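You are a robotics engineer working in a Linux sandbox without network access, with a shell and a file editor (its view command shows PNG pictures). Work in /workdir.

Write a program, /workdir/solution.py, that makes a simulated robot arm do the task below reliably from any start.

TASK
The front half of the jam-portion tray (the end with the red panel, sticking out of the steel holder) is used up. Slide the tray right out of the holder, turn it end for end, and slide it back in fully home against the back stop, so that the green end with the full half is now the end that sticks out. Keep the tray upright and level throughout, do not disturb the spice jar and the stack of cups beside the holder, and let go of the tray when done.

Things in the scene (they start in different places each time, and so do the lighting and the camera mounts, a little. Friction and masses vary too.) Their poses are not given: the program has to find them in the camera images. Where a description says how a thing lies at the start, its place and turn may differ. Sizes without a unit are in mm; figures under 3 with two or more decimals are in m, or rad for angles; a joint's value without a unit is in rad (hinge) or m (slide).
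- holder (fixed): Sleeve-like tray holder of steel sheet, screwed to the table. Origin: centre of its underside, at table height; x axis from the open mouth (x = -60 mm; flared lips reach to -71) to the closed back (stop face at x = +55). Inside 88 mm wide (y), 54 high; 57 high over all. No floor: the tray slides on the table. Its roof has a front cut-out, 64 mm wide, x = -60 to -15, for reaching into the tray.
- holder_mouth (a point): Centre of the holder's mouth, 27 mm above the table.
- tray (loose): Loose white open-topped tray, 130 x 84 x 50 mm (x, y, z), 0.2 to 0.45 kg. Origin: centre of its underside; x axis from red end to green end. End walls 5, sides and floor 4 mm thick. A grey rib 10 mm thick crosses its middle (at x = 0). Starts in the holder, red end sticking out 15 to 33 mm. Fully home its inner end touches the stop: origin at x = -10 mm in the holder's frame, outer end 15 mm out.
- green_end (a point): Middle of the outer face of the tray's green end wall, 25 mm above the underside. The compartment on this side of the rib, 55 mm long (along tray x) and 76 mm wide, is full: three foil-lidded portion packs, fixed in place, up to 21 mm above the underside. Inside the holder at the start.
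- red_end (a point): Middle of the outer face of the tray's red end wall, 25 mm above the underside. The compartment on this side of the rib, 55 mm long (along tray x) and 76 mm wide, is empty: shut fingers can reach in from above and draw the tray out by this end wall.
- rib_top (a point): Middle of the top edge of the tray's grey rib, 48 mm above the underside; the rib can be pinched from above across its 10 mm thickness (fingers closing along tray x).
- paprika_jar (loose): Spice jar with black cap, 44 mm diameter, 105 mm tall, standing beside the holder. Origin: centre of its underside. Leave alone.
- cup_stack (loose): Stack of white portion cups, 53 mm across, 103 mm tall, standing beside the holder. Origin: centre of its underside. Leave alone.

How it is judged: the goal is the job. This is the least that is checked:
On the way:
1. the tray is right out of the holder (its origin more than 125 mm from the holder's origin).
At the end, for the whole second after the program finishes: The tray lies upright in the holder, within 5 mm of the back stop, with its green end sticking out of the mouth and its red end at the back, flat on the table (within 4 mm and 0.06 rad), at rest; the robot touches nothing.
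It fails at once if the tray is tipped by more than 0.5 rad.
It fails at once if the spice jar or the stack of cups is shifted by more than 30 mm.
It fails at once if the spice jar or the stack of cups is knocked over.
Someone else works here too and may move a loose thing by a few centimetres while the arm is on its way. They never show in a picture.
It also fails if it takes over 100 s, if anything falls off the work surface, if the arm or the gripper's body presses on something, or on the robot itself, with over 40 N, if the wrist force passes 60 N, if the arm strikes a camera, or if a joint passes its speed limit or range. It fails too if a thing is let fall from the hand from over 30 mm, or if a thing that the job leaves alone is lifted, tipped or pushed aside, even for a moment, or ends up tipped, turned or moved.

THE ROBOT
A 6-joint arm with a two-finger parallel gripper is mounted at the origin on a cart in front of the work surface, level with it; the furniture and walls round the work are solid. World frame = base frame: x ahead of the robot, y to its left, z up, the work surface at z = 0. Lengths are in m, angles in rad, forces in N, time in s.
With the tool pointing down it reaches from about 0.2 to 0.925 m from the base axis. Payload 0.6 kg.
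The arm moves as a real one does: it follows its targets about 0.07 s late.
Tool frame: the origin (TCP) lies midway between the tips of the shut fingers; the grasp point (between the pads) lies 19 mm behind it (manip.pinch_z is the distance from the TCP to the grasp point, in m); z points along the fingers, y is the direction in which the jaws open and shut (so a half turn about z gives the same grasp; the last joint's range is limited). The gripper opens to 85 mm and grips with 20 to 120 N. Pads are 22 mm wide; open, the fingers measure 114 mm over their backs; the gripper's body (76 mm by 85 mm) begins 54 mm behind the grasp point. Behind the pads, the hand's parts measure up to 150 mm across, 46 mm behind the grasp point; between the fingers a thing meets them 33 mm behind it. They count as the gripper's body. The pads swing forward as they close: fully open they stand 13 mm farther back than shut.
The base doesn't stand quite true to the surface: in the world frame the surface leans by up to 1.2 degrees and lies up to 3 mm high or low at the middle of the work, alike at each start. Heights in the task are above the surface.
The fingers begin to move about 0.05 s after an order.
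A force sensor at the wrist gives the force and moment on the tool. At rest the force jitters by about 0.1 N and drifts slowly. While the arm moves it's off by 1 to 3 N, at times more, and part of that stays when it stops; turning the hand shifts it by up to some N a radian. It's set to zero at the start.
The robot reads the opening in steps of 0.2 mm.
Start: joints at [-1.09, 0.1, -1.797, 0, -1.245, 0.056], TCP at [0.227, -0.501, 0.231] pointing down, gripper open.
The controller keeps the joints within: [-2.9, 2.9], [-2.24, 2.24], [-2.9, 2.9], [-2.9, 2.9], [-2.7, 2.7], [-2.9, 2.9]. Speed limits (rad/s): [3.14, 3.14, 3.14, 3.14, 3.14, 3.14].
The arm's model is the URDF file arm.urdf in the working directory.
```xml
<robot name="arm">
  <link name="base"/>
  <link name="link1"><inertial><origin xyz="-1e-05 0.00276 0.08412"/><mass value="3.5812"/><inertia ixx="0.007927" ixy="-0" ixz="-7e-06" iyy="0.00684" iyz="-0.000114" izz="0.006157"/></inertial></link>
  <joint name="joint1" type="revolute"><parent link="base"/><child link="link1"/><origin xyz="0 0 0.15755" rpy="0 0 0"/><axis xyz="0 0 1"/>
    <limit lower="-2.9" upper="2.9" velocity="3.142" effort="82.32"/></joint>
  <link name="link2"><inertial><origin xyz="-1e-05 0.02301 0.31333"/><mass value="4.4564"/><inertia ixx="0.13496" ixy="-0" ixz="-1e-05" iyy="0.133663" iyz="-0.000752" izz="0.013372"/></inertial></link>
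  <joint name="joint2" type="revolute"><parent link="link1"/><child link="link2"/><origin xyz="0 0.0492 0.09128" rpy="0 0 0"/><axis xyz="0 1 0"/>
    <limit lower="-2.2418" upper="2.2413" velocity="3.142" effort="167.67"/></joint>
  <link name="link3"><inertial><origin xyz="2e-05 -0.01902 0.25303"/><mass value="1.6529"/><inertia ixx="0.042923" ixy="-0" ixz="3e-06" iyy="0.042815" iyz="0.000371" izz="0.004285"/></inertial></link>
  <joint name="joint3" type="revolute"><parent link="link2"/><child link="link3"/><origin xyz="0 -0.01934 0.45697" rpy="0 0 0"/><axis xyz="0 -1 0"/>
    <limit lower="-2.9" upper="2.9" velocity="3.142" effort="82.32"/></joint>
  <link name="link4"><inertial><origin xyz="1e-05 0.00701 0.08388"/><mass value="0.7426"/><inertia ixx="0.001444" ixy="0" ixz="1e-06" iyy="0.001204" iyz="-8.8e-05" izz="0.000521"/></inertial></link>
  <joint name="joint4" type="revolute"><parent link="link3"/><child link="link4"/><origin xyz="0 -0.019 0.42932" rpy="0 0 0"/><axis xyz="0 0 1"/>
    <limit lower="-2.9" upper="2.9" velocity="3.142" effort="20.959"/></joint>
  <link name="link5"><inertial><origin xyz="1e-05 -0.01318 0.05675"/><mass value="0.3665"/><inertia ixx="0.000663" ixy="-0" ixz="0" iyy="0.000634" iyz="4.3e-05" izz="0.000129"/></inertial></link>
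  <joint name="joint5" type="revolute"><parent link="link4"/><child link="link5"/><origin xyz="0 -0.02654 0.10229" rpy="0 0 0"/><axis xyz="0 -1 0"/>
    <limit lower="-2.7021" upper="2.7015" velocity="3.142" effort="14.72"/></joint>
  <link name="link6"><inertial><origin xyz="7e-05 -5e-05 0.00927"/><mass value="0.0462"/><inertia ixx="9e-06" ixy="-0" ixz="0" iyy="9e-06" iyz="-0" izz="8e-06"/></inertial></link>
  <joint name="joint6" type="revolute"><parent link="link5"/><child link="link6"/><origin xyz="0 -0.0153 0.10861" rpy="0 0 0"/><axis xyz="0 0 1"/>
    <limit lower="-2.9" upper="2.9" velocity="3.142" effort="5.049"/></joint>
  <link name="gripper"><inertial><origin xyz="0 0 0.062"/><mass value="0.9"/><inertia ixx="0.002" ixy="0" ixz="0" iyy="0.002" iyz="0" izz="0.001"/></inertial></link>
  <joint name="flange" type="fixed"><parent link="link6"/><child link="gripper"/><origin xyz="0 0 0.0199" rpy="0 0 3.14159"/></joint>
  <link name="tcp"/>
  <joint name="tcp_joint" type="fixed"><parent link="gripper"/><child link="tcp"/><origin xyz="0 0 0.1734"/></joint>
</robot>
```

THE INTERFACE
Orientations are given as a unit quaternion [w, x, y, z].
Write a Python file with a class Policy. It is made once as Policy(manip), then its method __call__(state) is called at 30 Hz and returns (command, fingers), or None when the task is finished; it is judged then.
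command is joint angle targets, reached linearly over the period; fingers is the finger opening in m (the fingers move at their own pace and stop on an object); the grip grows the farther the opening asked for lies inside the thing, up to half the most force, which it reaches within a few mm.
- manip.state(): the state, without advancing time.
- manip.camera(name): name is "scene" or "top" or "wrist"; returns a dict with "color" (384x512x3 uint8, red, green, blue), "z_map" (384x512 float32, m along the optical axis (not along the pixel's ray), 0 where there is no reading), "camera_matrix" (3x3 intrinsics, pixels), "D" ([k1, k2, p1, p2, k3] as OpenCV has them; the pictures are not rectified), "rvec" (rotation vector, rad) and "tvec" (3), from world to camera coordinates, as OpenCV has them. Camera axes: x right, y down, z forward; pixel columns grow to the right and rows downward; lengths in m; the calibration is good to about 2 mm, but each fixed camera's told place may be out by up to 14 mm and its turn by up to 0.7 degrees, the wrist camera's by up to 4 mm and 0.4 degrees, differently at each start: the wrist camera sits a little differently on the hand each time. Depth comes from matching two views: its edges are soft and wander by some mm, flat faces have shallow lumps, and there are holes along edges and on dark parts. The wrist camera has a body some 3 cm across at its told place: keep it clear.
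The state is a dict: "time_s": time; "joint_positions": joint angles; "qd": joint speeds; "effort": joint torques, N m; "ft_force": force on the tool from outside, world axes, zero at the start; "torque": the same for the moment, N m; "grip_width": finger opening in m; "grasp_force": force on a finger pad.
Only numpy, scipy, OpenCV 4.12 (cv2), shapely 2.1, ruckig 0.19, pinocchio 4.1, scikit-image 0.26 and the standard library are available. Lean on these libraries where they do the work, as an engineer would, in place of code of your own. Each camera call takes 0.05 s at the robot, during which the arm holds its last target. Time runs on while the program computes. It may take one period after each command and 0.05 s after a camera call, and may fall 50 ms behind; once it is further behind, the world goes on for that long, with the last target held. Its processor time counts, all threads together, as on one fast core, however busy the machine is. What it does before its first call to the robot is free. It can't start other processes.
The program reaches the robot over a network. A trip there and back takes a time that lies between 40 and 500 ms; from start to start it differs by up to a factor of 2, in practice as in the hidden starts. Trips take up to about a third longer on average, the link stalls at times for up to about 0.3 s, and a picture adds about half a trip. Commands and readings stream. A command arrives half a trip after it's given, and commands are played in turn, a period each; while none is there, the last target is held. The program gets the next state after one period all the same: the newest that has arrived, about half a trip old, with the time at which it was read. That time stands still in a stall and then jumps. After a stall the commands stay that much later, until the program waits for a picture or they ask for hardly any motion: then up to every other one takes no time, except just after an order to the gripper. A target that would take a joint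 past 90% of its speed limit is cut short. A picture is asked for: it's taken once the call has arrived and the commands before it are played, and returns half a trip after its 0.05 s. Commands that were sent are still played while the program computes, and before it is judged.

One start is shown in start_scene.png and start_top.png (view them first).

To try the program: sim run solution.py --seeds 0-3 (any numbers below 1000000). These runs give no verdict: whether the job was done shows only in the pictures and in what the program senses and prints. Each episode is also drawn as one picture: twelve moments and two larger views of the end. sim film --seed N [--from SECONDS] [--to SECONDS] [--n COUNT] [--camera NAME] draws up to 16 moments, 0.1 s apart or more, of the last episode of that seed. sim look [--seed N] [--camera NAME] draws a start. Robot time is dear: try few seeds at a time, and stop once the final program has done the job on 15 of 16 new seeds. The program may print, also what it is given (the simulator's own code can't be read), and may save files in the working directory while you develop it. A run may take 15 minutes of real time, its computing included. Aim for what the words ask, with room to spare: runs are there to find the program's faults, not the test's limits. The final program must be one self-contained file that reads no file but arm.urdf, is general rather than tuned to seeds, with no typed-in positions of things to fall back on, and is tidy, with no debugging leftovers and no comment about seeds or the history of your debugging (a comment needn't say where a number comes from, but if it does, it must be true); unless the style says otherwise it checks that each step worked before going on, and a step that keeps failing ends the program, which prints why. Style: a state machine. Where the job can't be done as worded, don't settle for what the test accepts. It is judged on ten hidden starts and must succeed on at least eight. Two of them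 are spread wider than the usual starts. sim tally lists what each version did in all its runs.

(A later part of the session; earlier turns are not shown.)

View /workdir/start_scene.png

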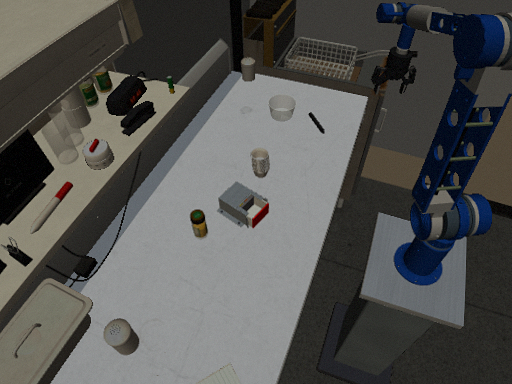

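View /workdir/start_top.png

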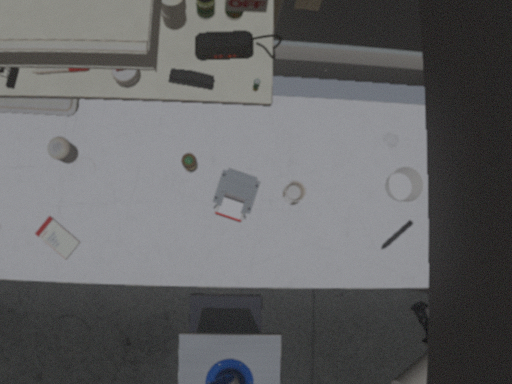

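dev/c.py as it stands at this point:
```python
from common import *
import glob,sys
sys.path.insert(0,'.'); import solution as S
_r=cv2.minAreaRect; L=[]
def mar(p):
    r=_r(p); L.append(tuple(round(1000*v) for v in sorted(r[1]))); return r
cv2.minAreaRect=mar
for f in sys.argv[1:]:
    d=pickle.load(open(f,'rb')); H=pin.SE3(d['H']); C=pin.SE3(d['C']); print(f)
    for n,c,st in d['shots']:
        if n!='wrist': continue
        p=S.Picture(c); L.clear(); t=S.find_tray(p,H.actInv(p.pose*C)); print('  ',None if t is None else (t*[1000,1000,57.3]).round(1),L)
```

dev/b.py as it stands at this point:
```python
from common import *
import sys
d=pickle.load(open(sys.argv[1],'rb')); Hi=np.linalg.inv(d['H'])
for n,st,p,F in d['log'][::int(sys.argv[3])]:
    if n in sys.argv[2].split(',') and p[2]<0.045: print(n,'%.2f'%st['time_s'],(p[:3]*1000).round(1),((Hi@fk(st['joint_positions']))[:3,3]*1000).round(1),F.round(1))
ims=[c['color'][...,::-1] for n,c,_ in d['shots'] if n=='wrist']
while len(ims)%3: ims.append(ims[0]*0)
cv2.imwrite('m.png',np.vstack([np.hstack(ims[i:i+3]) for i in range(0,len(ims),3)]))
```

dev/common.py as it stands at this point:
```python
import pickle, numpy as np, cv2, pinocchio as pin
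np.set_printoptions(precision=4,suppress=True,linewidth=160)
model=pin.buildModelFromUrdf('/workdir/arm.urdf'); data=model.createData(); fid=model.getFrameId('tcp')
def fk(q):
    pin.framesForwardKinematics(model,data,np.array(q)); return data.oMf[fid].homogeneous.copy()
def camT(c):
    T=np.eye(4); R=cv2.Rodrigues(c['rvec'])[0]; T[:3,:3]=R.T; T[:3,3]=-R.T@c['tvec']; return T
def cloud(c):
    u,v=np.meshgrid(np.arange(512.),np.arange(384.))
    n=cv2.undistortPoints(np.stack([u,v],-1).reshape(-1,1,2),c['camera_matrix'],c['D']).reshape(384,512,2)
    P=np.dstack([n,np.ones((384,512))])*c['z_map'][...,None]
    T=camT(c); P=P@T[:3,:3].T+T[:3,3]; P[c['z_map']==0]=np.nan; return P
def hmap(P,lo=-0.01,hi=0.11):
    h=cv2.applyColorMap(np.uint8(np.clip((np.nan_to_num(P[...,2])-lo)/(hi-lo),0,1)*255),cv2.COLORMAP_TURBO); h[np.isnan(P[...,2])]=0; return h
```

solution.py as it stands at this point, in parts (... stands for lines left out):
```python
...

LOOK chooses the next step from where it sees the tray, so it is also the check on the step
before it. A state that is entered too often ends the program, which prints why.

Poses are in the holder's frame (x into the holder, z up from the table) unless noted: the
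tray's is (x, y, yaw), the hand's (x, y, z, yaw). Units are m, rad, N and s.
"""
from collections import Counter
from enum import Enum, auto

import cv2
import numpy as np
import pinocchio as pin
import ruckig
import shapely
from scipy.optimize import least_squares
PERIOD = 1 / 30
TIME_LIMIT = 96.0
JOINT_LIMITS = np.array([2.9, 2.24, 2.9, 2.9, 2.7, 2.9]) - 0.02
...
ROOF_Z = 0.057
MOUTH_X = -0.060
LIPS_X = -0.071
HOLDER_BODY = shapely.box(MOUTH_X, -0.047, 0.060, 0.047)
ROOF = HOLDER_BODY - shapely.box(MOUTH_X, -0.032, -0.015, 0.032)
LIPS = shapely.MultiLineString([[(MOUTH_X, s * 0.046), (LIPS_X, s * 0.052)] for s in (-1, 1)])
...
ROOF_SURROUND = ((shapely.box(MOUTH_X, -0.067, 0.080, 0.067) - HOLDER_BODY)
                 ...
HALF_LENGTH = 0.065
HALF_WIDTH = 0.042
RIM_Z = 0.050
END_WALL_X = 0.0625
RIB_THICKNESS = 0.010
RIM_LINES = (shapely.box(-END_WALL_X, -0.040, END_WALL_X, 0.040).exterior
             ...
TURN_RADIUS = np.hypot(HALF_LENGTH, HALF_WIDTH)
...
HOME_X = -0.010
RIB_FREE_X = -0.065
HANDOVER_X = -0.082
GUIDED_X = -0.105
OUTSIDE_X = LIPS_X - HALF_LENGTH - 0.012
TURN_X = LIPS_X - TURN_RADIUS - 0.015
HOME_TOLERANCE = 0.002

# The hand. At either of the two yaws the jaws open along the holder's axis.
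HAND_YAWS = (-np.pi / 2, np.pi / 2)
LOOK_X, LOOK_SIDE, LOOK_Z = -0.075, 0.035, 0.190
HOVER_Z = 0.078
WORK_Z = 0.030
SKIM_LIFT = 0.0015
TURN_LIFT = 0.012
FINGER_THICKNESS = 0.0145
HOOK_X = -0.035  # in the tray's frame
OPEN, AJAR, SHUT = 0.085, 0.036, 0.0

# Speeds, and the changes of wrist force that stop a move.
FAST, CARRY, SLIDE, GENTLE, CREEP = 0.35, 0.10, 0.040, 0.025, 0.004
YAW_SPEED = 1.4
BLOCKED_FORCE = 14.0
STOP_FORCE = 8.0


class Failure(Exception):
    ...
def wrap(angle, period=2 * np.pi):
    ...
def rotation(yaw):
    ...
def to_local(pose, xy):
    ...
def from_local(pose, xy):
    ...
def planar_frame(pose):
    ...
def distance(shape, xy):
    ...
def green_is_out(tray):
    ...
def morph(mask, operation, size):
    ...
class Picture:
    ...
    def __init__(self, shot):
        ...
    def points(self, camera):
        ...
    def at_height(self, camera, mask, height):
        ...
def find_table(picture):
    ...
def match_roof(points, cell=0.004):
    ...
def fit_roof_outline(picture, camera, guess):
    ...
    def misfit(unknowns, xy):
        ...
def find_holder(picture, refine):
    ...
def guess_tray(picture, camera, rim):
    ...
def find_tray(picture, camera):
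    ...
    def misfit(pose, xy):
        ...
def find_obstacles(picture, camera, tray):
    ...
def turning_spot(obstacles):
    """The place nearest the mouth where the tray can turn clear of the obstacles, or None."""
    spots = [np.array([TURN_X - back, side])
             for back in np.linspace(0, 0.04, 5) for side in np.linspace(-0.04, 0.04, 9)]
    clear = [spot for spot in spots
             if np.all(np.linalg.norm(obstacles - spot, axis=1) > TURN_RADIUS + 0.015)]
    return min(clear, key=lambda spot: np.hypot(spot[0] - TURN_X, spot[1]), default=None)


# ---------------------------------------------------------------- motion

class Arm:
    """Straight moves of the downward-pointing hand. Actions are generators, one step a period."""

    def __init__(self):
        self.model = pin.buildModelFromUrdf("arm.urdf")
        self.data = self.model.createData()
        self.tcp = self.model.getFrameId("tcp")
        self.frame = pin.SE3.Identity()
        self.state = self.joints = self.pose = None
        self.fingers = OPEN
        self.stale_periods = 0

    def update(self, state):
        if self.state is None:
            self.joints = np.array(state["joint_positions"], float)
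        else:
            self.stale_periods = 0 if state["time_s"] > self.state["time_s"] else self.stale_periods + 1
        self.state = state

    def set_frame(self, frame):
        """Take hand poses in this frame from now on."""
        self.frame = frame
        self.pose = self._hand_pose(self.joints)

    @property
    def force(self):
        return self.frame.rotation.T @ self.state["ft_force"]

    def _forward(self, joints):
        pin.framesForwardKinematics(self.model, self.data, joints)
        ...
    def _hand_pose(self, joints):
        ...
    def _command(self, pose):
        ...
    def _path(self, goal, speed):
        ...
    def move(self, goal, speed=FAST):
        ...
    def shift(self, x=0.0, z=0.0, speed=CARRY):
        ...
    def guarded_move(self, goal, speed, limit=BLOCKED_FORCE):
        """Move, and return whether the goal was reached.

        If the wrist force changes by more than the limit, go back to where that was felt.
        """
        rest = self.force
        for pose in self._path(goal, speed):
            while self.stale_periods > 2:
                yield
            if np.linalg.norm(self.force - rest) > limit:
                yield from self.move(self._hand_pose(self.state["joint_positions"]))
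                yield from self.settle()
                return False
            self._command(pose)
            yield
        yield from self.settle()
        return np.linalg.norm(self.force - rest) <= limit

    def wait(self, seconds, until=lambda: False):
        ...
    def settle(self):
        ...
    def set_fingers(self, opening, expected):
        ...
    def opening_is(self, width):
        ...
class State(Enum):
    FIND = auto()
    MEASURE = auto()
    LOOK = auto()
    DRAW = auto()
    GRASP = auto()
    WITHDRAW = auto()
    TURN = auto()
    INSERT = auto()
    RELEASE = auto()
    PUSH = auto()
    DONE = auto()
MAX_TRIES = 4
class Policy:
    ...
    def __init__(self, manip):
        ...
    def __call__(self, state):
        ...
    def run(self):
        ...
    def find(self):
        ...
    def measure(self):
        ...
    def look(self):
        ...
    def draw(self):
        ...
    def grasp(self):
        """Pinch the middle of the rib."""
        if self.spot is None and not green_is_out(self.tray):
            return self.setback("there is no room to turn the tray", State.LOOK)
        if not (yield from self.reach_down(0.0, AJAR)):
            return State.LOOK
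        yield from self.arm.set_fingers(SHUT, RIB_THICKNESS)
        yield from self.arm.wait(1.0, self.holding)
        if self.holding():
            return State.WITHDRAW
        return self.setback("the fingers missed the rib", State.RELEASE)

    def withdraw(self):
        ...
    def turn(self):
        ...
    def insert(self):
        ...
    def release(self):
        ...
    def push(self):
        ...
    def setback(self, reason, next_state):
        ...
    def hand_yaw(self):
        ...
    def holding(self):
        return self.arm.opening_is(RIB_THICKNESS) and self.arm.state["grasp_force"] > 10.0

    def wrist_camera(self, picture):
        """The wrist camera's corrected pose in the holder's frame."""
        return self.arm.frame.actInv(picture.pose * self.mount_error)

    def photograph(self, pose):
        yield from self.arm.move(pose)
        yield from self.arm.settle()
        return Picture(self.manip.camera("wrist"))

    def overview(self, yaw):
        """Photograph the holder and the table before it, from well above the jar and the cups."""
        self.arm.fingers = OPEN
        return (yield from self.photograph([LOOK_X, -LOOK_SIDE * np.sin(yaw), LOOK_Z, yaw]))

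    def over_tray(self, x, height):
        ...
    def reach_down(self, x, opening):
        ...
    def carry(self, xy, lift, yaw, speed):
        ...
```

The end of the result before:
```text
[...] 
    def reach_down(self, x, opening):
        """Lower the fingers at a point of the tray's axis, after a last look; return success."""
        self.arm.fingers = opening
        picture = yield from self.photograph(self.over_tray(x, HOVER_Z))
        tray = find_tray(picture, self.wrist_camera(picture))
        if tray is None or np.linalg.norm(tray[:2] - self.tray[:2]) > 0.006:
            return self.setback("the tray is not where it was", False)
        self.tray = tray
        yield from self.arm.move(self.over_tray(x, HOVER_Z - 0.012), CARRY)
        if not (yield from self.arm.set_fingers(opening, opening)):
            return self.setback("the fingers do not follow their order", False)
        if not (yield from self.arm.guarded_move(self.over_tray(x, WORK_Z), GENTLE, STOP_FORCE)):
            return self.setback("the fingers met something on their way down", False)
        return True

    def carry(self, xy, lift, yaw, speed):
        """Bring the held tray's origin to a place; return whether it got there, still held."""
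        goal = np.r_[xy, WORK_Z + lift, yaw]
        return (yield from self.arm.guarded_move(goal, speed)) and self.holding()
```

```bash
cd /workdir; sim run solution.py --seeds 100-103; sim run solution.py --seeds 104-107
```

```text
seed 100: ran (58.67 s, 0.24 s of it while the program computed)
  peaks (forces smoothed over 0.04 s; joint_speed as a share of its limit): {'wrist_N': 14.39, 'joint_speed': 0.43}
  printed:
    Setback at 10.9 s: the tray is not where it was.
    Done: the tray is against the back stop with its green end out.
seed 101: ran (51.6 s, 0.21 s of it while the program computed)
  peaks (forces smoothed over 0.04 s; joint_speed as a share of its limit): {'wrist_N': 13.67, 'joint_speed': 0.43}
  printed:
    Done: the tray is against the back stop with its green end out.
seed 102: ran (48.72 s, 0.2 s of it while the program computed)
  peaks (forces smoothed over 0.04 s; joint_speed as a share of its limit): {'wrist_N': 11.61, 'joint_speed': 0.44}
  printed:
    Done: the tray is against the back stop with its green end out.
seed 103: ran (51.78 s, 0.2 s of it while the program computed)
  peaks (forces smoothed over 0.04 s; joint_speed as a share of its limit): {'wrist_N': 15.05, 'joint_speed': 0.43}
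  printed:
    Done: the tray is against the back stop with its green end out.
seed 100 drawn, picture: /workdir/pics/film_15_100.png
seed 101 drawn, picture: /workdir/pics/film_15_101.png
seed 102 drawn, picture: /workdir/pics/film_15_102.png
seed 103 drawn, picture: /workdir/pics/film_15_103.png
4 run
seed 104: ran (53.93 s, 0.2 s of it while the program computed)
  peaks (forces smoothed over 0.04 s; joint_speed as a share of its limit): {'wrist_N': 13.62, 'joint_speed': 0.43}
  printed:
    Done: the tray is against the back stop with its green end out.
seed 105: ran (50.21 s, 0.26 s of it while the program computed)
  peaks (forces smoothed over 0.04 s; joint_speed as a share of its limit): {'wrist_N': 12.75, 'joint_speed': 0.43}
  printed:
    Done: the tray is against the back stop with its green end out.
seed 106: ran (50.61 s, 0.22 s of it while the program computed)
  peaks (forces smoothed over 0.04 s; joint_speed as a share of its limit): {'wrist_N': 13.47, 'joint_speed': 0.43}
  printed:
    Done: the tray is against the back stop with its green end out.
seed 107: ran (49.53 s, 0.22 s of it while the program computed)
  peaks (forces smoothed over 0.04 s; joint_speed as a share of its limit): {'wrist_N': 13.53, 'joint_speed': 0.43}
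  printed:
    Done: the tray is against the back stop with its green end out.
seed 104 drawn, picture: /workdir/pics/film_19_104.png
seed 105 drawn, picture: /workdir/pics/film_19_105.png
seed 106 drawn, picture: /workdir/pics/film_19_106.png
seed 107 drawn, picture: /workdir/pics/film_19_107.png
4 run
```

```bash
cd /workdir; p=$(sim film --seed 100 --from 3 --to 14 --n 12 --camera wrist | grep -o '/workdir.*png'); cp $p m.png
```

View /workdir/m.png

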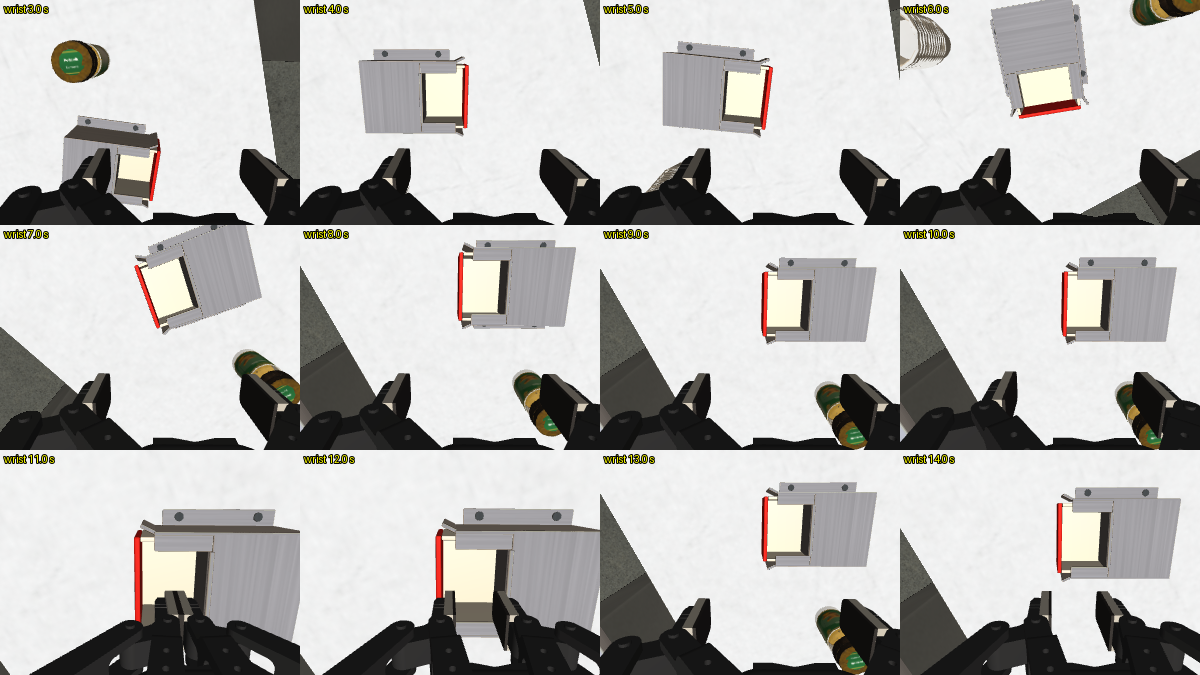

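```bash
cd /workdir; python3 - <<'E'
s=open('solution.py').read()
def rep(a,b):
    global s
    assert s.count(a)==1,(a,s.count(a)); s=s.replace(a,b)
rep("-0.075, 0.035, 0.190","-0.065, 0.028, 0.190")
rep('''    def photograph(self, pose):
        yield from self.arm.move(pose)
''','''    def photograph(self, pose):
        """Take a wrist picture from just beside a hand pose, so that the fingers hide less."""
        yield from self.arm.move(pose - np.r_[LOOK_SIDE * rotation(pose[3])[:, 0], 0.0, 0.0])
''')
rep("[LOOK_X, -LOOK_SIDE * np.sin(yaw), LOOK_Z, yaw]","np.array([LOOK_X, 0.0, LOOK_Z, yaw])")
rep("the tray is not where it was","the tray is not seen where it was")
open('solution.py','w').write(s)
E
cat solution.py dev/tail.py > dev/logged.py; (sim run dev/logged.py --seeds 100;  sim run dev/logged.py --seeds 6) | tee dev/out.txt; python3 dev/c.py $(grep -o 'data/r_.*pkl' dev/out.txt); python3 dev/b.py $(grep -o 'data/r_.*pkl' dev/out.txt | head -1) none 1
```

View /workdir/m.png

```text
seed 100: ran (55.61 s, 0.62 s of it while the program computed)
  peaks (forces smoothed over 0.04 s; joint_speed as a share of its limit): {'wrist_N': 13.3, 'joint_speed': 0.43}
  printed:
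      0.0 find F [0. 0. 0.] [0. 0. 0.] w 85.3 g 0 
      7.7 measure F [-2.4 -2.7 -2.8] [2.2 4.3 3. ] w 85.1 g 0 (array([ 0.5643,  0.1428, -0.0007]), array([ -0.3 ,   0.67, -24.31]))
       tray [-9.5  0.8 -0.1]
      9.2 look F [-1.1 -0.5 -0.8] [0.3 1.7 1.6] w 85.1 g 0 
       tray [-9.5  1.4  0.2]
     17.3 draw F [-2.6 -0.6 -1.1] [1.5 2.2 2.3] w -0.0 g 0 
       tray [-81.5   2.1   0.2]
     19.4 look F [-2.2 -0.4 -0.7] [0.5 3.  1.9] w 85.1 g 0 
       tray [-81.9   1.7  -0. ]
     25.0 grasp F [-1.9  0.5 -1.5] [2.5 3.4 3.7] w 8.4 g 62 
     27.9 withdraw F [-1.2  0.7 -4.1] [0.9 3.4 3.7] w 8.4 g 61 
     32.1 turn F [-1.2 -1.2 -4.4] [ 2.1  2.6 -1.8] w 8.4 g 61 [-0.16338863  0.        ]
     36.2 insert F [-1.5 -0.7 -3.8] [ 0.3  1.  -1.9] w 8.4 g 61 
     37.3 release F [-0.9 -0.4 -3.4] [-0.1  0.3  1.1] w 33.0 g 0 
       tray [-81.1  -1.  179.9]
     39.5 look F [-2.  -1.1 -2.7] [0.7 1.5 1.4] w 85.1 g 0 
       tray [-83.   -1.8 179.9]
     51.4 push F [-11.4  -3.1  -2.4] [1.5 1.7 8.3] w -0.0 g 3 
       tray [ -8.5  -1.2 179.7]
     53.5 look F [-5.8 -1.4 -2.7] [1.3 0.5 4.4] w 85.1 g 0 
    Done: the tray is against the back stop with its green end out.
    data/r_91284.pkl
seed 100 drawn, picture: /workdir/pics/film_20_100.png
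1 run
seed 6: ran (51.32 s, 0.59 s of it while the program computed)
  peaks (forces smoothed over 0.04 s; joint_speed as a share of its limit): {'wrist_N': 12.77, 'joint_speed': 0.43}
  printed:
      0.0 find F [0. 0. 0.] [0. 0. 0.] w 85.3 g 0 
      6.8 measure F [-3.1 -3.9 -3.3] [2.3 1.8 2.9] w 85.1 g 0 (array([ 5.946e-01,  3.720e-02, -1.000e-04]), array([-0.07,  0.76, -6.76]))
       tray [-9.9  0.3 -0.3]
      8.1 look F [-1.2 -1.9 -0.2] [-0.6 -0.9  1. ] w 85.1 g 0 
       tray [-9.4  1.1  0.3]
     15.7 draw F [-2.  -3.4 -1.6] [ 1.1 -0.2  2.4] w 0.0 g 0 
       tray [-81.5   2.1   0.6]
     17.7 look F [-3.2 -3.5 -2.2] [1.1 0.3 3.6] w 85.1 g 0 
       tray [-81.6   1.9   0.4]
     22.8 grasp F [-4.5 -3.4 -1. ] [1.  0.1 7.4] w 8.4 g 61 
     25.5 withdraw F [-2.  -1.9 -4.3] [0.3 0.  2.1] w 8.4 g 61 
     29.4 turn F [-2.8 -2.4 -5.4] [ 1.9  1.9 -2.2] w 8.4 g 61 [-0.16338863  0.        ]
     33.4 insert F [-0.9 -0.9 -5. ] [ 0.8  1.1 -2.7] w 8.4 g 61 
     34.4 release F [-0.  -0.3 -3.6] [0.8 0.2 0.6] w 35.5 g 0 
       tray [-81.7  -0.7 180.3]
     36.3 look F [-1.7 -1.  -2.3] [1.1 2.  1.7] w 85.1 g 0 
       tray [-82.9  -0.9 180.2]
     47.4 push F [-9.7 -1.7 -1.3] [1.8 2.3 8.4] w -0.0 g 0 
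       tray [ -8.9  -0.8 180.5]
     49.5 look F [-0.9 -1.4 -2.4] [1.3 1.  1.4] w 85.1 g 0 
    Done: the tray is against the back stop with its green end out.
    data/r_70416.pkl
seed 6 drawn, picture: /workdir/pics/film_21_6.png
1 run
data/r_91284.pkl
   [ -9.1  -0.7 359.8] [(5, 81)]
   [-9.5  0.1 -0.3] [(4, 79)]
   [-9.5  0.8 -0.1] [(4, 79)]
   [-9.5  1.4  0.2] [(5, 81)]
   [-81.5   2.1   0.2] [(6, 81), (6, 65)]
   [-81.9   1.7  -0. ] [(6, 82), (7, 66)]
   [-81.1  -1.  179.9] [(6, 64), (6, 80)]
   [-83.   -1.8 179.9] [(5, 82)]
   [ -8.5  -1.2 179.7] [(5, 81)]
data/r_70416.pkl
   [ -9.5  -0.4 359.9] [(6, 81)]
   [-10.1   1.2  -0.2] [(5, 81)]
   [-9.9  0.3 -0.3] [(5, 81)]
   [-9.4  1.1  0.3] [(5, 83)]
   [-81.5   2.1   0.6] [(6, 82), (6, 65)]
   [-81.6   1.9   0.4] [(6, 82), (11, 66)]
   [-81.7  -0.7 180.3] [(6, 65), (7, 80)]
   [-82.9  -0.9 180.2] [(5, 83)]
   [ -8.9  -0.8 180.5] [(5, 81)]
```

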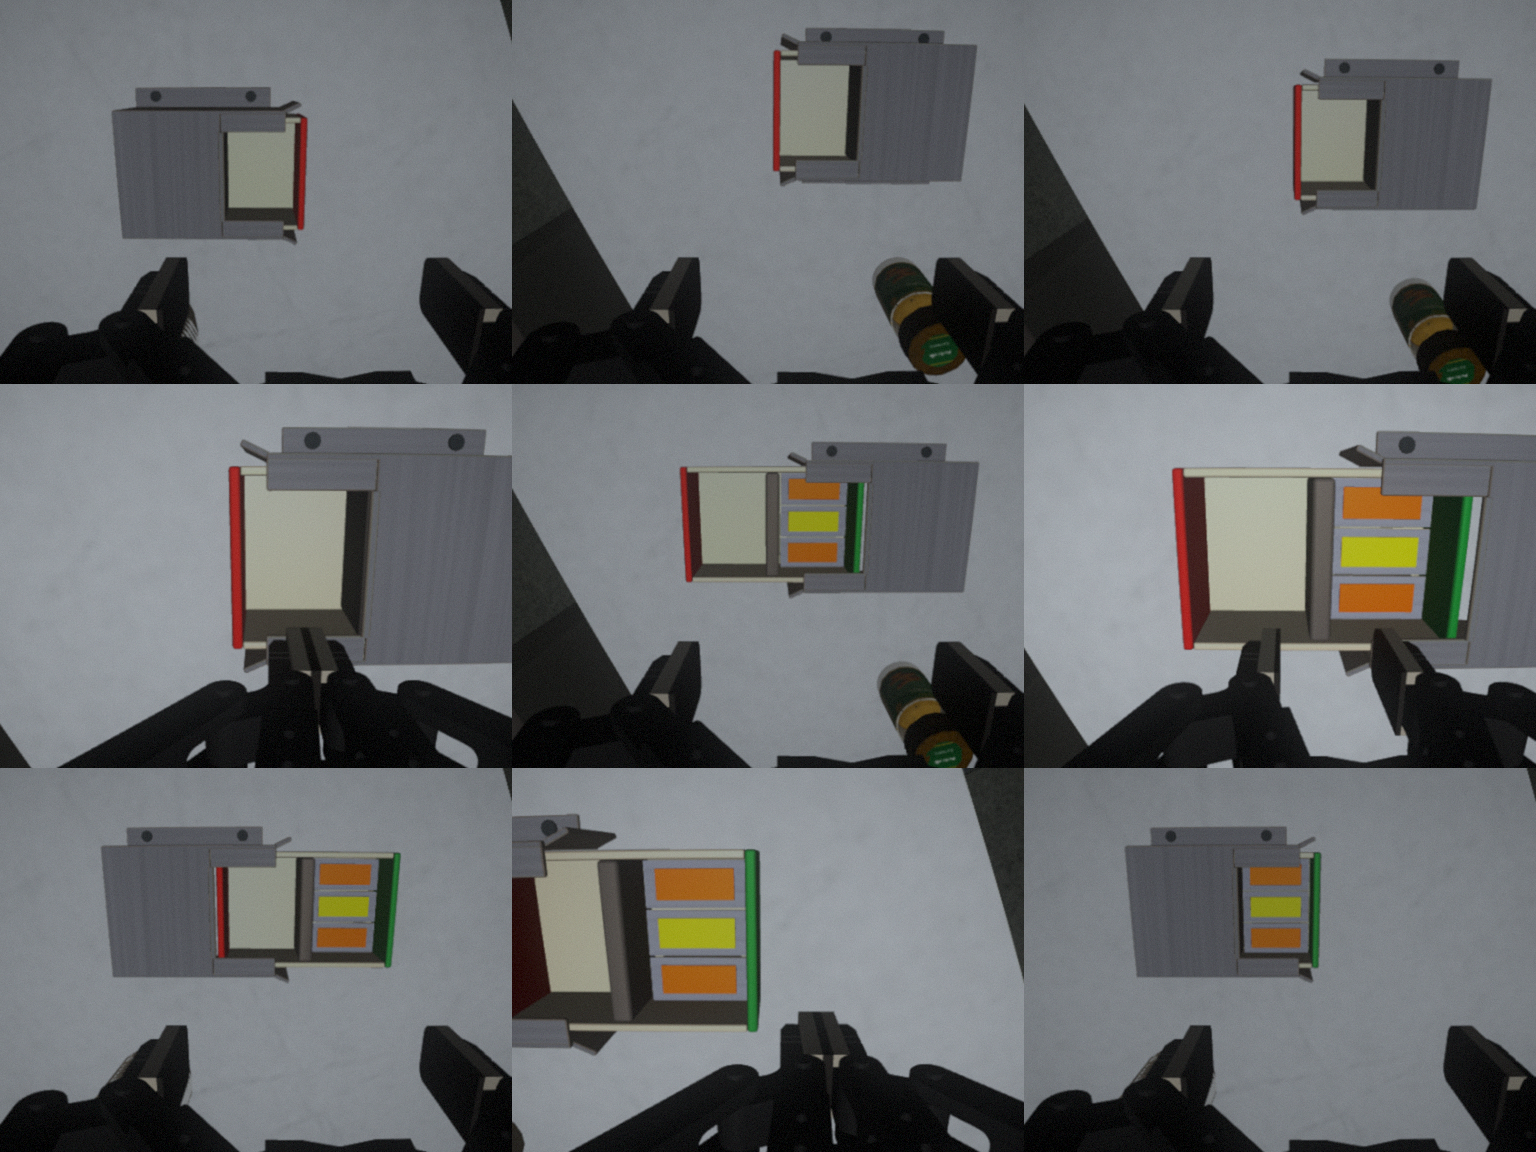

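```bash
cd /workdir; md5sum solution.py; for r in 200-203 204-207; do sim run solution.py --seeds $r; done | tee dev/final1.txt
```

```text
6e2ed681123c84d556f79f0c696371bc  solution.py
seed 200: ran (55.48 s, 0.2 s of it while the program computed)
  peaks (forces smoothed over 0.04 s; joint_speed as a share of its limit): {'wrist_N': 14.14, 'joint_speed': 0.43}
  printed:
    Done: the tray is against the back stop with its green end out.
seed 201: ran (52.56 s, 0.2 s of it while the program computed)
  peaks (forces smoothed over 0.04 s; joint_speed as a share of its limit): {'wrist_N': 13.6, 'joint_speed': 0.43}
  printed:
    Done: the tray is against the back stop with its green end out.
seed 202: ran (54.34 s, 0.21 s of it while the program computed)
  peaks (forces smoothed over 0.04 s; joint_speed as a share of its limit): {'wrist_N': 16.64, 'joint_speed': 0.43}
  printed:
    Done: the tray is against the back stop with its green end out.
seed 203: ran (50.23 s, 0.14 s of it while the program computed)
  peaks (forces smoothed over 0.04 s; joint_speed as a share of its limit): {'wrist_N': 12.61, 'joint_speed': 0.43}
  printed:
    Done: the tray is against the back stop with its green end out.
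seed 200 drawn, picture: /workdir/pics/film_25_200.png
seed 201 drawn, picture: /workdir/pics/film_25_201.png
seed 202 drawn, picture: /workdir/pics/film_25_202.png
seed 203 drawn, picture: /workdir/pics/film_25_203.png
4 run
seed 204: ran (52.68 s, 0.21 s of it while the program computed)
  peaks (forces smoothed over 0.04 s; joint_speed as a share of its limit): {'wrist_N': 12.67, 'joint_speed': 0.43}
  printed:
    Done: the tray is against the back stop with its green end out.
seed 205: ran (59.23 s, 0.09 s of it while the program computed)
  peaks (forces smoothed over 0.04 s; joint_speed as a share of its limit): {'wrist_N': 13.84, 'joint_speed': 0.43}
  printed:
    Setback at 22.8 s: the tray stuck or slipped on its way out.
    Done: the tray is against the back stop with its green end out.
seed 206: ran (56.78 s, 0.21 s of it while the program computed)
  peaks (forces smoothed over 0.04 s; joint_speed as a share of its limit): {'wrist_N': 12.25, 'joint_speed': 0.43}
  printed:
    Setback at 21.8 s: the tray stuck or slipped on its way out.
    Done: the tray is against the back stop with its green end out.
seed 207: ran (53.96 s, 0.2 s of it while the program computed)
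  peaks (forces smoothed over 0.04 s; joint_speed as a share of its limit): {'wrist_N': 15.5, 'joint_speed': 0.43}
  printed:
    Done: the tray is against the back stop with its green end out.
seed 204 drawn, picture: /workdir/pics/film_29_204.png
seed 205 drawn, picture: /workdir/pics/film_29_205.png
seed 206 drawn, picture: /workdir/pics/film_29_206.png
seed 207 drawn, picture: /workdir/pics/film_29_207.png
4 run
```

```bash
cd /workdir; cat solution.py dev/tail.py > dev/logged.py; sim run dev/logged.py --seeds 206 | tee dev/out.txt
cat > dev/f.py <<'E'
from common import *
import sys
for f in sys.argv[1:]:
    d=pickle.load(open(f,'rb')); Hi=np.linalg.inv(d['H']); i=[l[0] for l in d['log']].index('withdraw'); print(f)
    for n,st,p,F in d['log'][i-8:i+22]: print(n,'%.2f'%st['time_s'],(p[:3]*1000).round(1),((Hi@fk(st['joint_positions']))[:3,3]*1000).round(1),F.round(1),'%.1f %.0f'%(st['grip_width']*1e3,st['grasp_force']))
E
python3 dev/f.py $(grep -o 'data/r_.*pkl' dev/out.txt) data/r_70416.pkl
```

```text
seed 206: ran (49.14 s, 0.57 s of it while the program computed)
  peaks (forces smoothed over 0.04 s; joint_speed as a share of its limit): {'wrist_N': 12.44, 'joint_speed': 0.43}
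  printed:
      0.0 find F [0. 0. 0.] [0. 0. 0.] w 85.3 g 0 
      6.5 measure F [-2.7 -2.9 -2.2] [2.6 4.3 2.4] w 85.1 g 0 (array([ 0.5542, -0.0279, -0.0033]), array([-0.11,  0.77, -9.33]))
       tray [-11.5   1.6 361. ]
      7.6 look F [-0.3 -0.2 -0.4] [1.2 1.  1.1] w 85.1 g 0 
       tray [-11.2   0.6 359.8]
     14.8 draw F [-1.  -1.7 -2.2] [2.9 1.4 1.4] w 0.0 g 0 
       tray [-81.6   1.4   0.4]
     16.7 look F [-1.3 -1.1 -2.5] [2.5 1.9 1.6] w 85.1 g 0 
       tray [-81.9   1.2 360.1]
     21.5 grasp F [-1.6 -1.9 -1.2] [1.4 1.7 3.2] w 8.7 g 62 
     24.1 withdraw F [-0.3 -0.8 -2.9] [1.4 0.5 2.7] w 8.7 g 61 
     28.1 turn F [-1.4 -1.6 -3.6] [ 1.5  1.4 -0.7] w 8.7 g 61 [-0.16338863  0.        ]
     32.0 insert F [-0.7 -0.4 -2.9] [ 1.2  0.8 -1.1] w 8.7 g 61 
     32.9 release F [-0.5 -0.2 -2.4] [0.5 0.3 0.8] w 35.0 g 0 
       tray [-82.   -0.7 180.3]
     34.8 look F [-1.8 -0.6 -2.8] [1.9 1.  2.1] w 85.1 g 0 
       tray [-83.2  -0.7 180.5]
     45.4 push F [-9.2 -0.7 -2.4] [1.8 2.7 9.3] w 0.0 g 0 
       tray [ -9.   -0.3 180.1]
     47.3 look F [-2.  -1.8 -2.1] [1.5 1.8 3. ] w 85.1 g 0 
    Done: the tray is against the back stop with its green end out.
    data/r_63679.pkl
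seed 206 drawn, picture: /workdir/pics/film_30_206.png
1 run
data/r_63679.pkl
grasp 21.28 [-81.9   1.2  30. ] [-82.1   1.1  29.7] [ 0.2 -0.1  0.2] 36.0 0
grasp 21.32 [-81.9   1.2  30. ] [-82.1   1.1  29.7] [ 0.4 -0.1  0.2] 36.0 0
grasp 21.36 [-81.9   1.2  30. ] [-82.1   1.2  29.7] [0.3 0.  0.1] 32.5 0
grasp 21.39 [-81.9   1.2  30. ] [-82.1   1.1  29.7] [ 0.4 -0.2  0.1] 27.8 0
grasp 21.42 [-81.9   1.2  30. ] [-82.1   1.1  29.7] [ 0.3 -0.2  0.1] 24.1 0
grasp 21.45 [-81.9   1.2  30. ] [-82.1   1.2  29.7] [ 0.4 -0.1  0.2] 18.8 0
grasp 21.48 [-81.9   1.2  30. ] [-82.1   1.1  29.7] [ 0.3 -0.1  0.2] 15.1 0
grasp 21.50 [-81.9   1.2  30. ] [-82.1   1.2  29.7] [ 0.3 -0.   0.1] 11.4 0
withdraw 21.54 [-81.9   1.2  30. ] [-81.8   1.2  29.9] [0.4 0.1 2.7] 8.7 62
withdraw 21.57 [-81.9   1.1  30.2] [-81.8   1.2  29.9] [-0.2  0.2  2.7] 8.7 62
withdraw 21.62 [-81.9   0.8  30.5] [-81.8   1.2  29.9] [ 0.1 -0.2  2. ] 8.7 62
withdraw 21.64 [-81.9   0.4  31. ] [-81.8   1.2  29.9] [ 0.  -0.3  2. ] 8.7 62
withdraw 21.68 [-81.9   0.2  31.3] [-81.8   1.2  29.9] [ 0.  -0.2  2.2] 8.7 62
withdraw 21.72 [-81.9   0.   31.5] [-81.8   1.2  29.9] [ 0.1 -0.2  2.1] 8.7 62
withdraw 21.74 [-81.9   0.   31.5] [-81.9   1.2  29.9] [ 0.  -0.3  2.1] 8.7 62
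withdraw 21.78 [-81.9   0.   31.5] [-81.8   1.2  29.9] [ 0.1 -0.1  2.2] 8.7 62
withdraw 21.79 [-81.9   0.   31.5] [-81.8   1.2  29.9] [ 0.1 -0.2  2.1] 8.7 62
withdraw 21.85 [-81.9   0.   31.5] [-81.9   1.2  29.9] [ 0.7  0.1 -1.1] 8.7 61
withdraw 21.88 [-81.9   0.   31.5] [-81.9   1.1  30. ] [ 0.2  0.2 -2.2] 8.7 61
withdraw 21.91 [-81.9   0.   31.5] [-82.1   0.9  30.1] [ 0.2  0.3 -2.1] 8.7 61
withdraw 21.95 [-81.9   0.   31.5] [-82.3   0.5  30.4] [-0.3  0.3 -1.6] 8.7 61
withdraw 21.97 [-81.9   0.   31.5] [-82.4   0.4  30.6] [-0.2  0.2 -1.6] 8.7 61
withdraw 22.02 [-81.9   0.   31.5] [-82.4   0.1  30.9] [ 0.2 -0.  -1.9] 8.7 61
withdraw 22.05 [-82.    0.   31.5] [-82.3   0.1  31. ] [ 0.3  0.3 -2.1] 8.7 61
withdraw 22.08 [-82.2   0.   31.5] [-82.3   0.1  31.1] [ 0.1  0.2 -2.4] 8.7 61
withdraw 22.12 [-82.7   0.   31.5] [-82.3   0.   31.1] [ 0.2  0.2 -2.3] 8.7 61
withdraw 22.15 [-83.7   0.   31.5] [-82.3   0.   31.1] [ 0.2  0.2 -2.3] 8.7 61
withdraw 22.18 [-85.    0.   31.5] [-82.3   0.   31.1] [ 0.2  0.3 -2.2] 8.7 61
withdraw 22.22 [-86.3   0.   31.5] [-82.3   0.   31.2] [ 0.2  0.2 -2. ] 8.7 61
withdraw 22.25 [-87.7   0.   31.5] [-82.3   0.   31.2] [ 0.2  0.1 -2.1] 8.7 61
data/r_70416.pkl
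grasp 22.52 [-81.6   1.9  30. ] [-81.8   1.8  29.7] [-1.2 -1.2  0.3] 36.0 0
grasp 22.55 [-81.6   1.9  30. ] [-81.8   1.8  29.7] [-1.2 -1.2  0.2] 36.0 0
grasp 22.58 [-81.6   1.9  30. ] [-81.8   1.8  29.7] [-1.2 -1.3  0.2] 32.5 0
grasp 22.62 [-81.6   1.9  30. ] [-81.8   1.8  29.7] [-1.2 -1.3  0.1] 27.8 0
grasp 22.65 [-81.6   1.9  30. ] [-81.8   1.8  29.7] [-1.2 -1.2  0. ] 22.8 0
grasp 22.68 [-81.6   1.9  30. ] [-81.8   1.8  29.7] [-1.3 -1.2 -0.1] 17.6 0
grasp 22.70 [-81.6   1.9  30. ] [-81.8   1.8  29.7] [-1.2 -1.2  0.1] 15.1 0
grasp 22.75 [-81.6   1.9  30. ] [-81.6   1.9  29.9] [-4.5 -2.4  7.4] 8.4 60
withdraw 22.78 [-81.6   1.9  30. ] [-81.6   1.9  30. ] [-0.6 -1.3  1. ] 8.4 61
withdraw 22.82 [-81.6   1.8  30.1] [-81.6   1.9  30. ] [-1.1 -1.4  1.6] 8.4 61
withdraw 22.85 [-81.6   1.4  30.4] [-81.6   1.9  30. ] [-1.3 -1.3  1.9] 8.4 61
withdraw 22.88 [-81.6   1.   30.7] [-81.6   1.9  30. ] [-1.4 -1.2  2. ] 8.4 61
withdraw 22.90 [-81.6   0.5  31.1] [-81.6   1.9  30. ] [-1.5 -1.2  2. ] 8.4 61
withdraw 22.95 [-81.6   0.2  31.4] [-81.6   1.9  30. ] [-1.4 -1.2  2.1] 8.4 61
withdraw 22.98 [-81.6   0.   31.5] [-81.6   1.9  30. ] [-1.4 -1.2  2. ] 8.4 61
withdraw 23.01 [-81.6   0.   31.5] [-81.6   1.9  30. ] [-1.4 -1.2  1.9] 8.4 61
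withdraw 23.04 [-81.6   0.   31.5] [-81.6   1.9  30. ] [-1.3 -1.2  2.1] 8.4 61
withdraw 23.08 [-81.6   0.   31.5] [-81.6   1.9  30. ] [-1.4 -1.1  2. ] 8.4 61
withdraw 23.12 [-81.6   0.   31.5] [-81.6   1.9  30. ] [-1.   0.  -0.6] 8.4 61
withdraw 23.14 [-81.6   0.   31.5] [-81.6   1.8  30. ] [-1.1 -0.8 -2.8] 8.4 61
withdraw 23.16 [-81.6   0.   31.5] [-81.6   1.7  30. ] [-1.  -0.9 -3.1] 8.4 61
withdraw 23.19 [-81.6   0.   31.5] [-81.9   1.3  30. ] [-0.8 -1.7 -3.9] 8.4 61
withdraw 23.25 [-81.6   0.   31.5] [-82.4   0.4  30.2] [-1.3 -1.6 -3.7] 8.4 61
withdraw 23.27 [-81.6   0.   31.5] [-82.5   0.2  30.3] [-1.2 -1.6 -4. ] 8.4 61
withdraw 23.28 [-81.6   0.   31.5] [-82.5   0.1  30.4] [-1.2 -1.6 -3.8] 8.4 61
withdraw 23.35 [-81.6   0.   31.5] [-82.4  -0.1  30.7] [-1.3 -1.6 -3.6] 8.4 61
withdraw 23.38 [-81.8   0.   31.5] [-82.4  -0.1  30.7] [-1.4 -1.6 -3.7] 8.4 61
withdraw 23.41 [-82.4   0.   31.5] [-82.4  -0.1  30.8] [-1.2 -1.5 -3.5] 8.4 61
withdraw 23.44 [-83.4   0.   31.5] [-82.4  -0.1  30.8] [-1.3 -1.5 -3.8] 8.4 61
withdraw 23.48 [-84.6   0.   31.5] [-82.4  -0.1  30.8] [-1.1 -1.3 -3.6] 8.4 61
```

```bash
cd /workdir; python3 - <<'E'
s=open('solution.py').read()
def rep(a,b):
    global s
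    assert s.count(a)==1,(a,s.count(a)); s=s.replace(a,b)
rep("import Counter","import Counter, deque")
rep('''        self.stale_periods = 0

''','''        self.stale_periods = 0
        self.recent_forces = deque(maxlen=5)

''')
rep('''        self.state = state
''','''        if not self.stale_periods:
            self.recent_forces.append(state["ft_force"])
        self.state = state
''')
rep('''    @property
    def force(self):
        return self.frame.rotation.T @ self.state["ft_force"]

''','')
rep("rest = self.force","rest = np.median(self.recent_forces, axis=0)")
s=s.replace("self.force - rest",'self.state["ft_force"] - rest')
rep("self.arm.wait(1.0, self.holding)","self.arm.wait(GRIP_SETTLING)")
rep("OPEN, AJAR, SHUT = 0.085, 0.036, 0.0\n","OPEN, AJAR, SHUT = 0.085, 0.036, 0.0\nGRIP_SETTLING = 0.6\n")
open('solution.py','w').write(s)
E
sed -i "s/s\.arm\.force/s.arm.frame.rotation.T@s.arm.state['ft_force']/g" dev/tail.py
grep -n "\.force" solution.py; md5sum solution.py; for r in 300-303 304-307; do sim run solution.py --seeds $r; done | tee dev/final1.txt
```

```text
72697bc60a8a17d1a274b4e67849d32b  solution.py
seed 300: ran (53.28 s, 0.19 s of it while the program computed)
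  peaks (forces smoothed over 0.04 s; joint_speed as a share of its limit): {'wrist_N': 14.49, 'joint_speed': 0.43}
  printed:
    Done: the tray is against the back stop with its green end out.
seed 301: ran (55.47 s, 0.23 s of it while the program computed)
  peaks (forces smoothed over 0.04 s; joint_speed as a share of its limit): {'wrist_N': 4.42, 'joint_speed': 0.43}
  printed:
    Setback at 40.7 s: the tray is not seen where it was.
    Setback at 44.3 s: the tray is not seen where it was.
    Setback at 48.0 s: the tray is not seen where it was.
    Setback at 51.7 s: the tray is not seen where it was.
    Giving up: PUSH was tried 4 times; the tray is not seen where it was.
seed 302: ran (52.08 s, 0.22 s of it while the program computed)
  peaks (forces smoothed over 0.04 s; joint_speed as a share of its limit): {'wrist_N': 12.74, 'joint_speed': 0.43}
  printed:
    Done: the tray is against the back stop with its green end out.
seed 303: ran (53.4 s, 0.2 s of it while the program computed)
  peaks (forces smoothed over 0.04 s; joint_speed as a share of its limit): {'wrist_N': 14.02, 'joint_speed': 0.43}
  printed:
    Done: the tray is against the back stop with its green end out.
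seed 300 drawn, picture: /workdir/pics/film_34_300.png
seed 301 drawn, picture: /workdir/pics/film_34_301.png
seed 302 drawn, picture: /workdir/pics/film_34_302.png
seed 303 drawn, picture: /workdir/pics/film_34_303.png
4 run
seed 304: ran (53.6 s, 0.2 s of it while the program computed)
  peaks (forces smoothed over 0.04 s; joint_speed as a share of its limit): {'wrist_N': 14.88, 'joint_speed': 0.43}
  printed:
    Done: the tray is against the back stop with its green end out.
seed 305: ran (50.82 s, 0.2 s of it while the program computed)
  peaks (forces smoothed over 0.04 s; joint_speed as a share of its limit): {'wrist_N': 12.54, 'joint_speed': 0.43}
  printed:
    Done: the tray is against the back stop with its green end out.
seed 306: ran (50.96 s, 0.19 s of it while the program computed)
  peaks (forces smoothed over 0.04 s; joint_speed as a share of its limit): {'wrist_N': 13.42, 'joint_speed': 0.43}
  printed:
    Done: the tray is against the back stop with its green end out.
seed 307: ran (54.93 s, 0.22 s of it while the program computed)
  peaks (forces smoothed over 0.04 s; joint_speed as a share of its limit): {'wrist_N': 16.12, 'joint_speed': 0.43}
  printed:
    Done: the tray is against the back stop with its green end out.
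seed 304 drawn, picture: /workdir/pics/film_38_304.png
seed 305 drawn, picture: /workdir/pics/film_38_305.png
seed 306 drawn, picture: /workdir/pics/film_38_306.png
seed 307 drawn, picture: /workdir/pics/film_38_307.png
4 run
```

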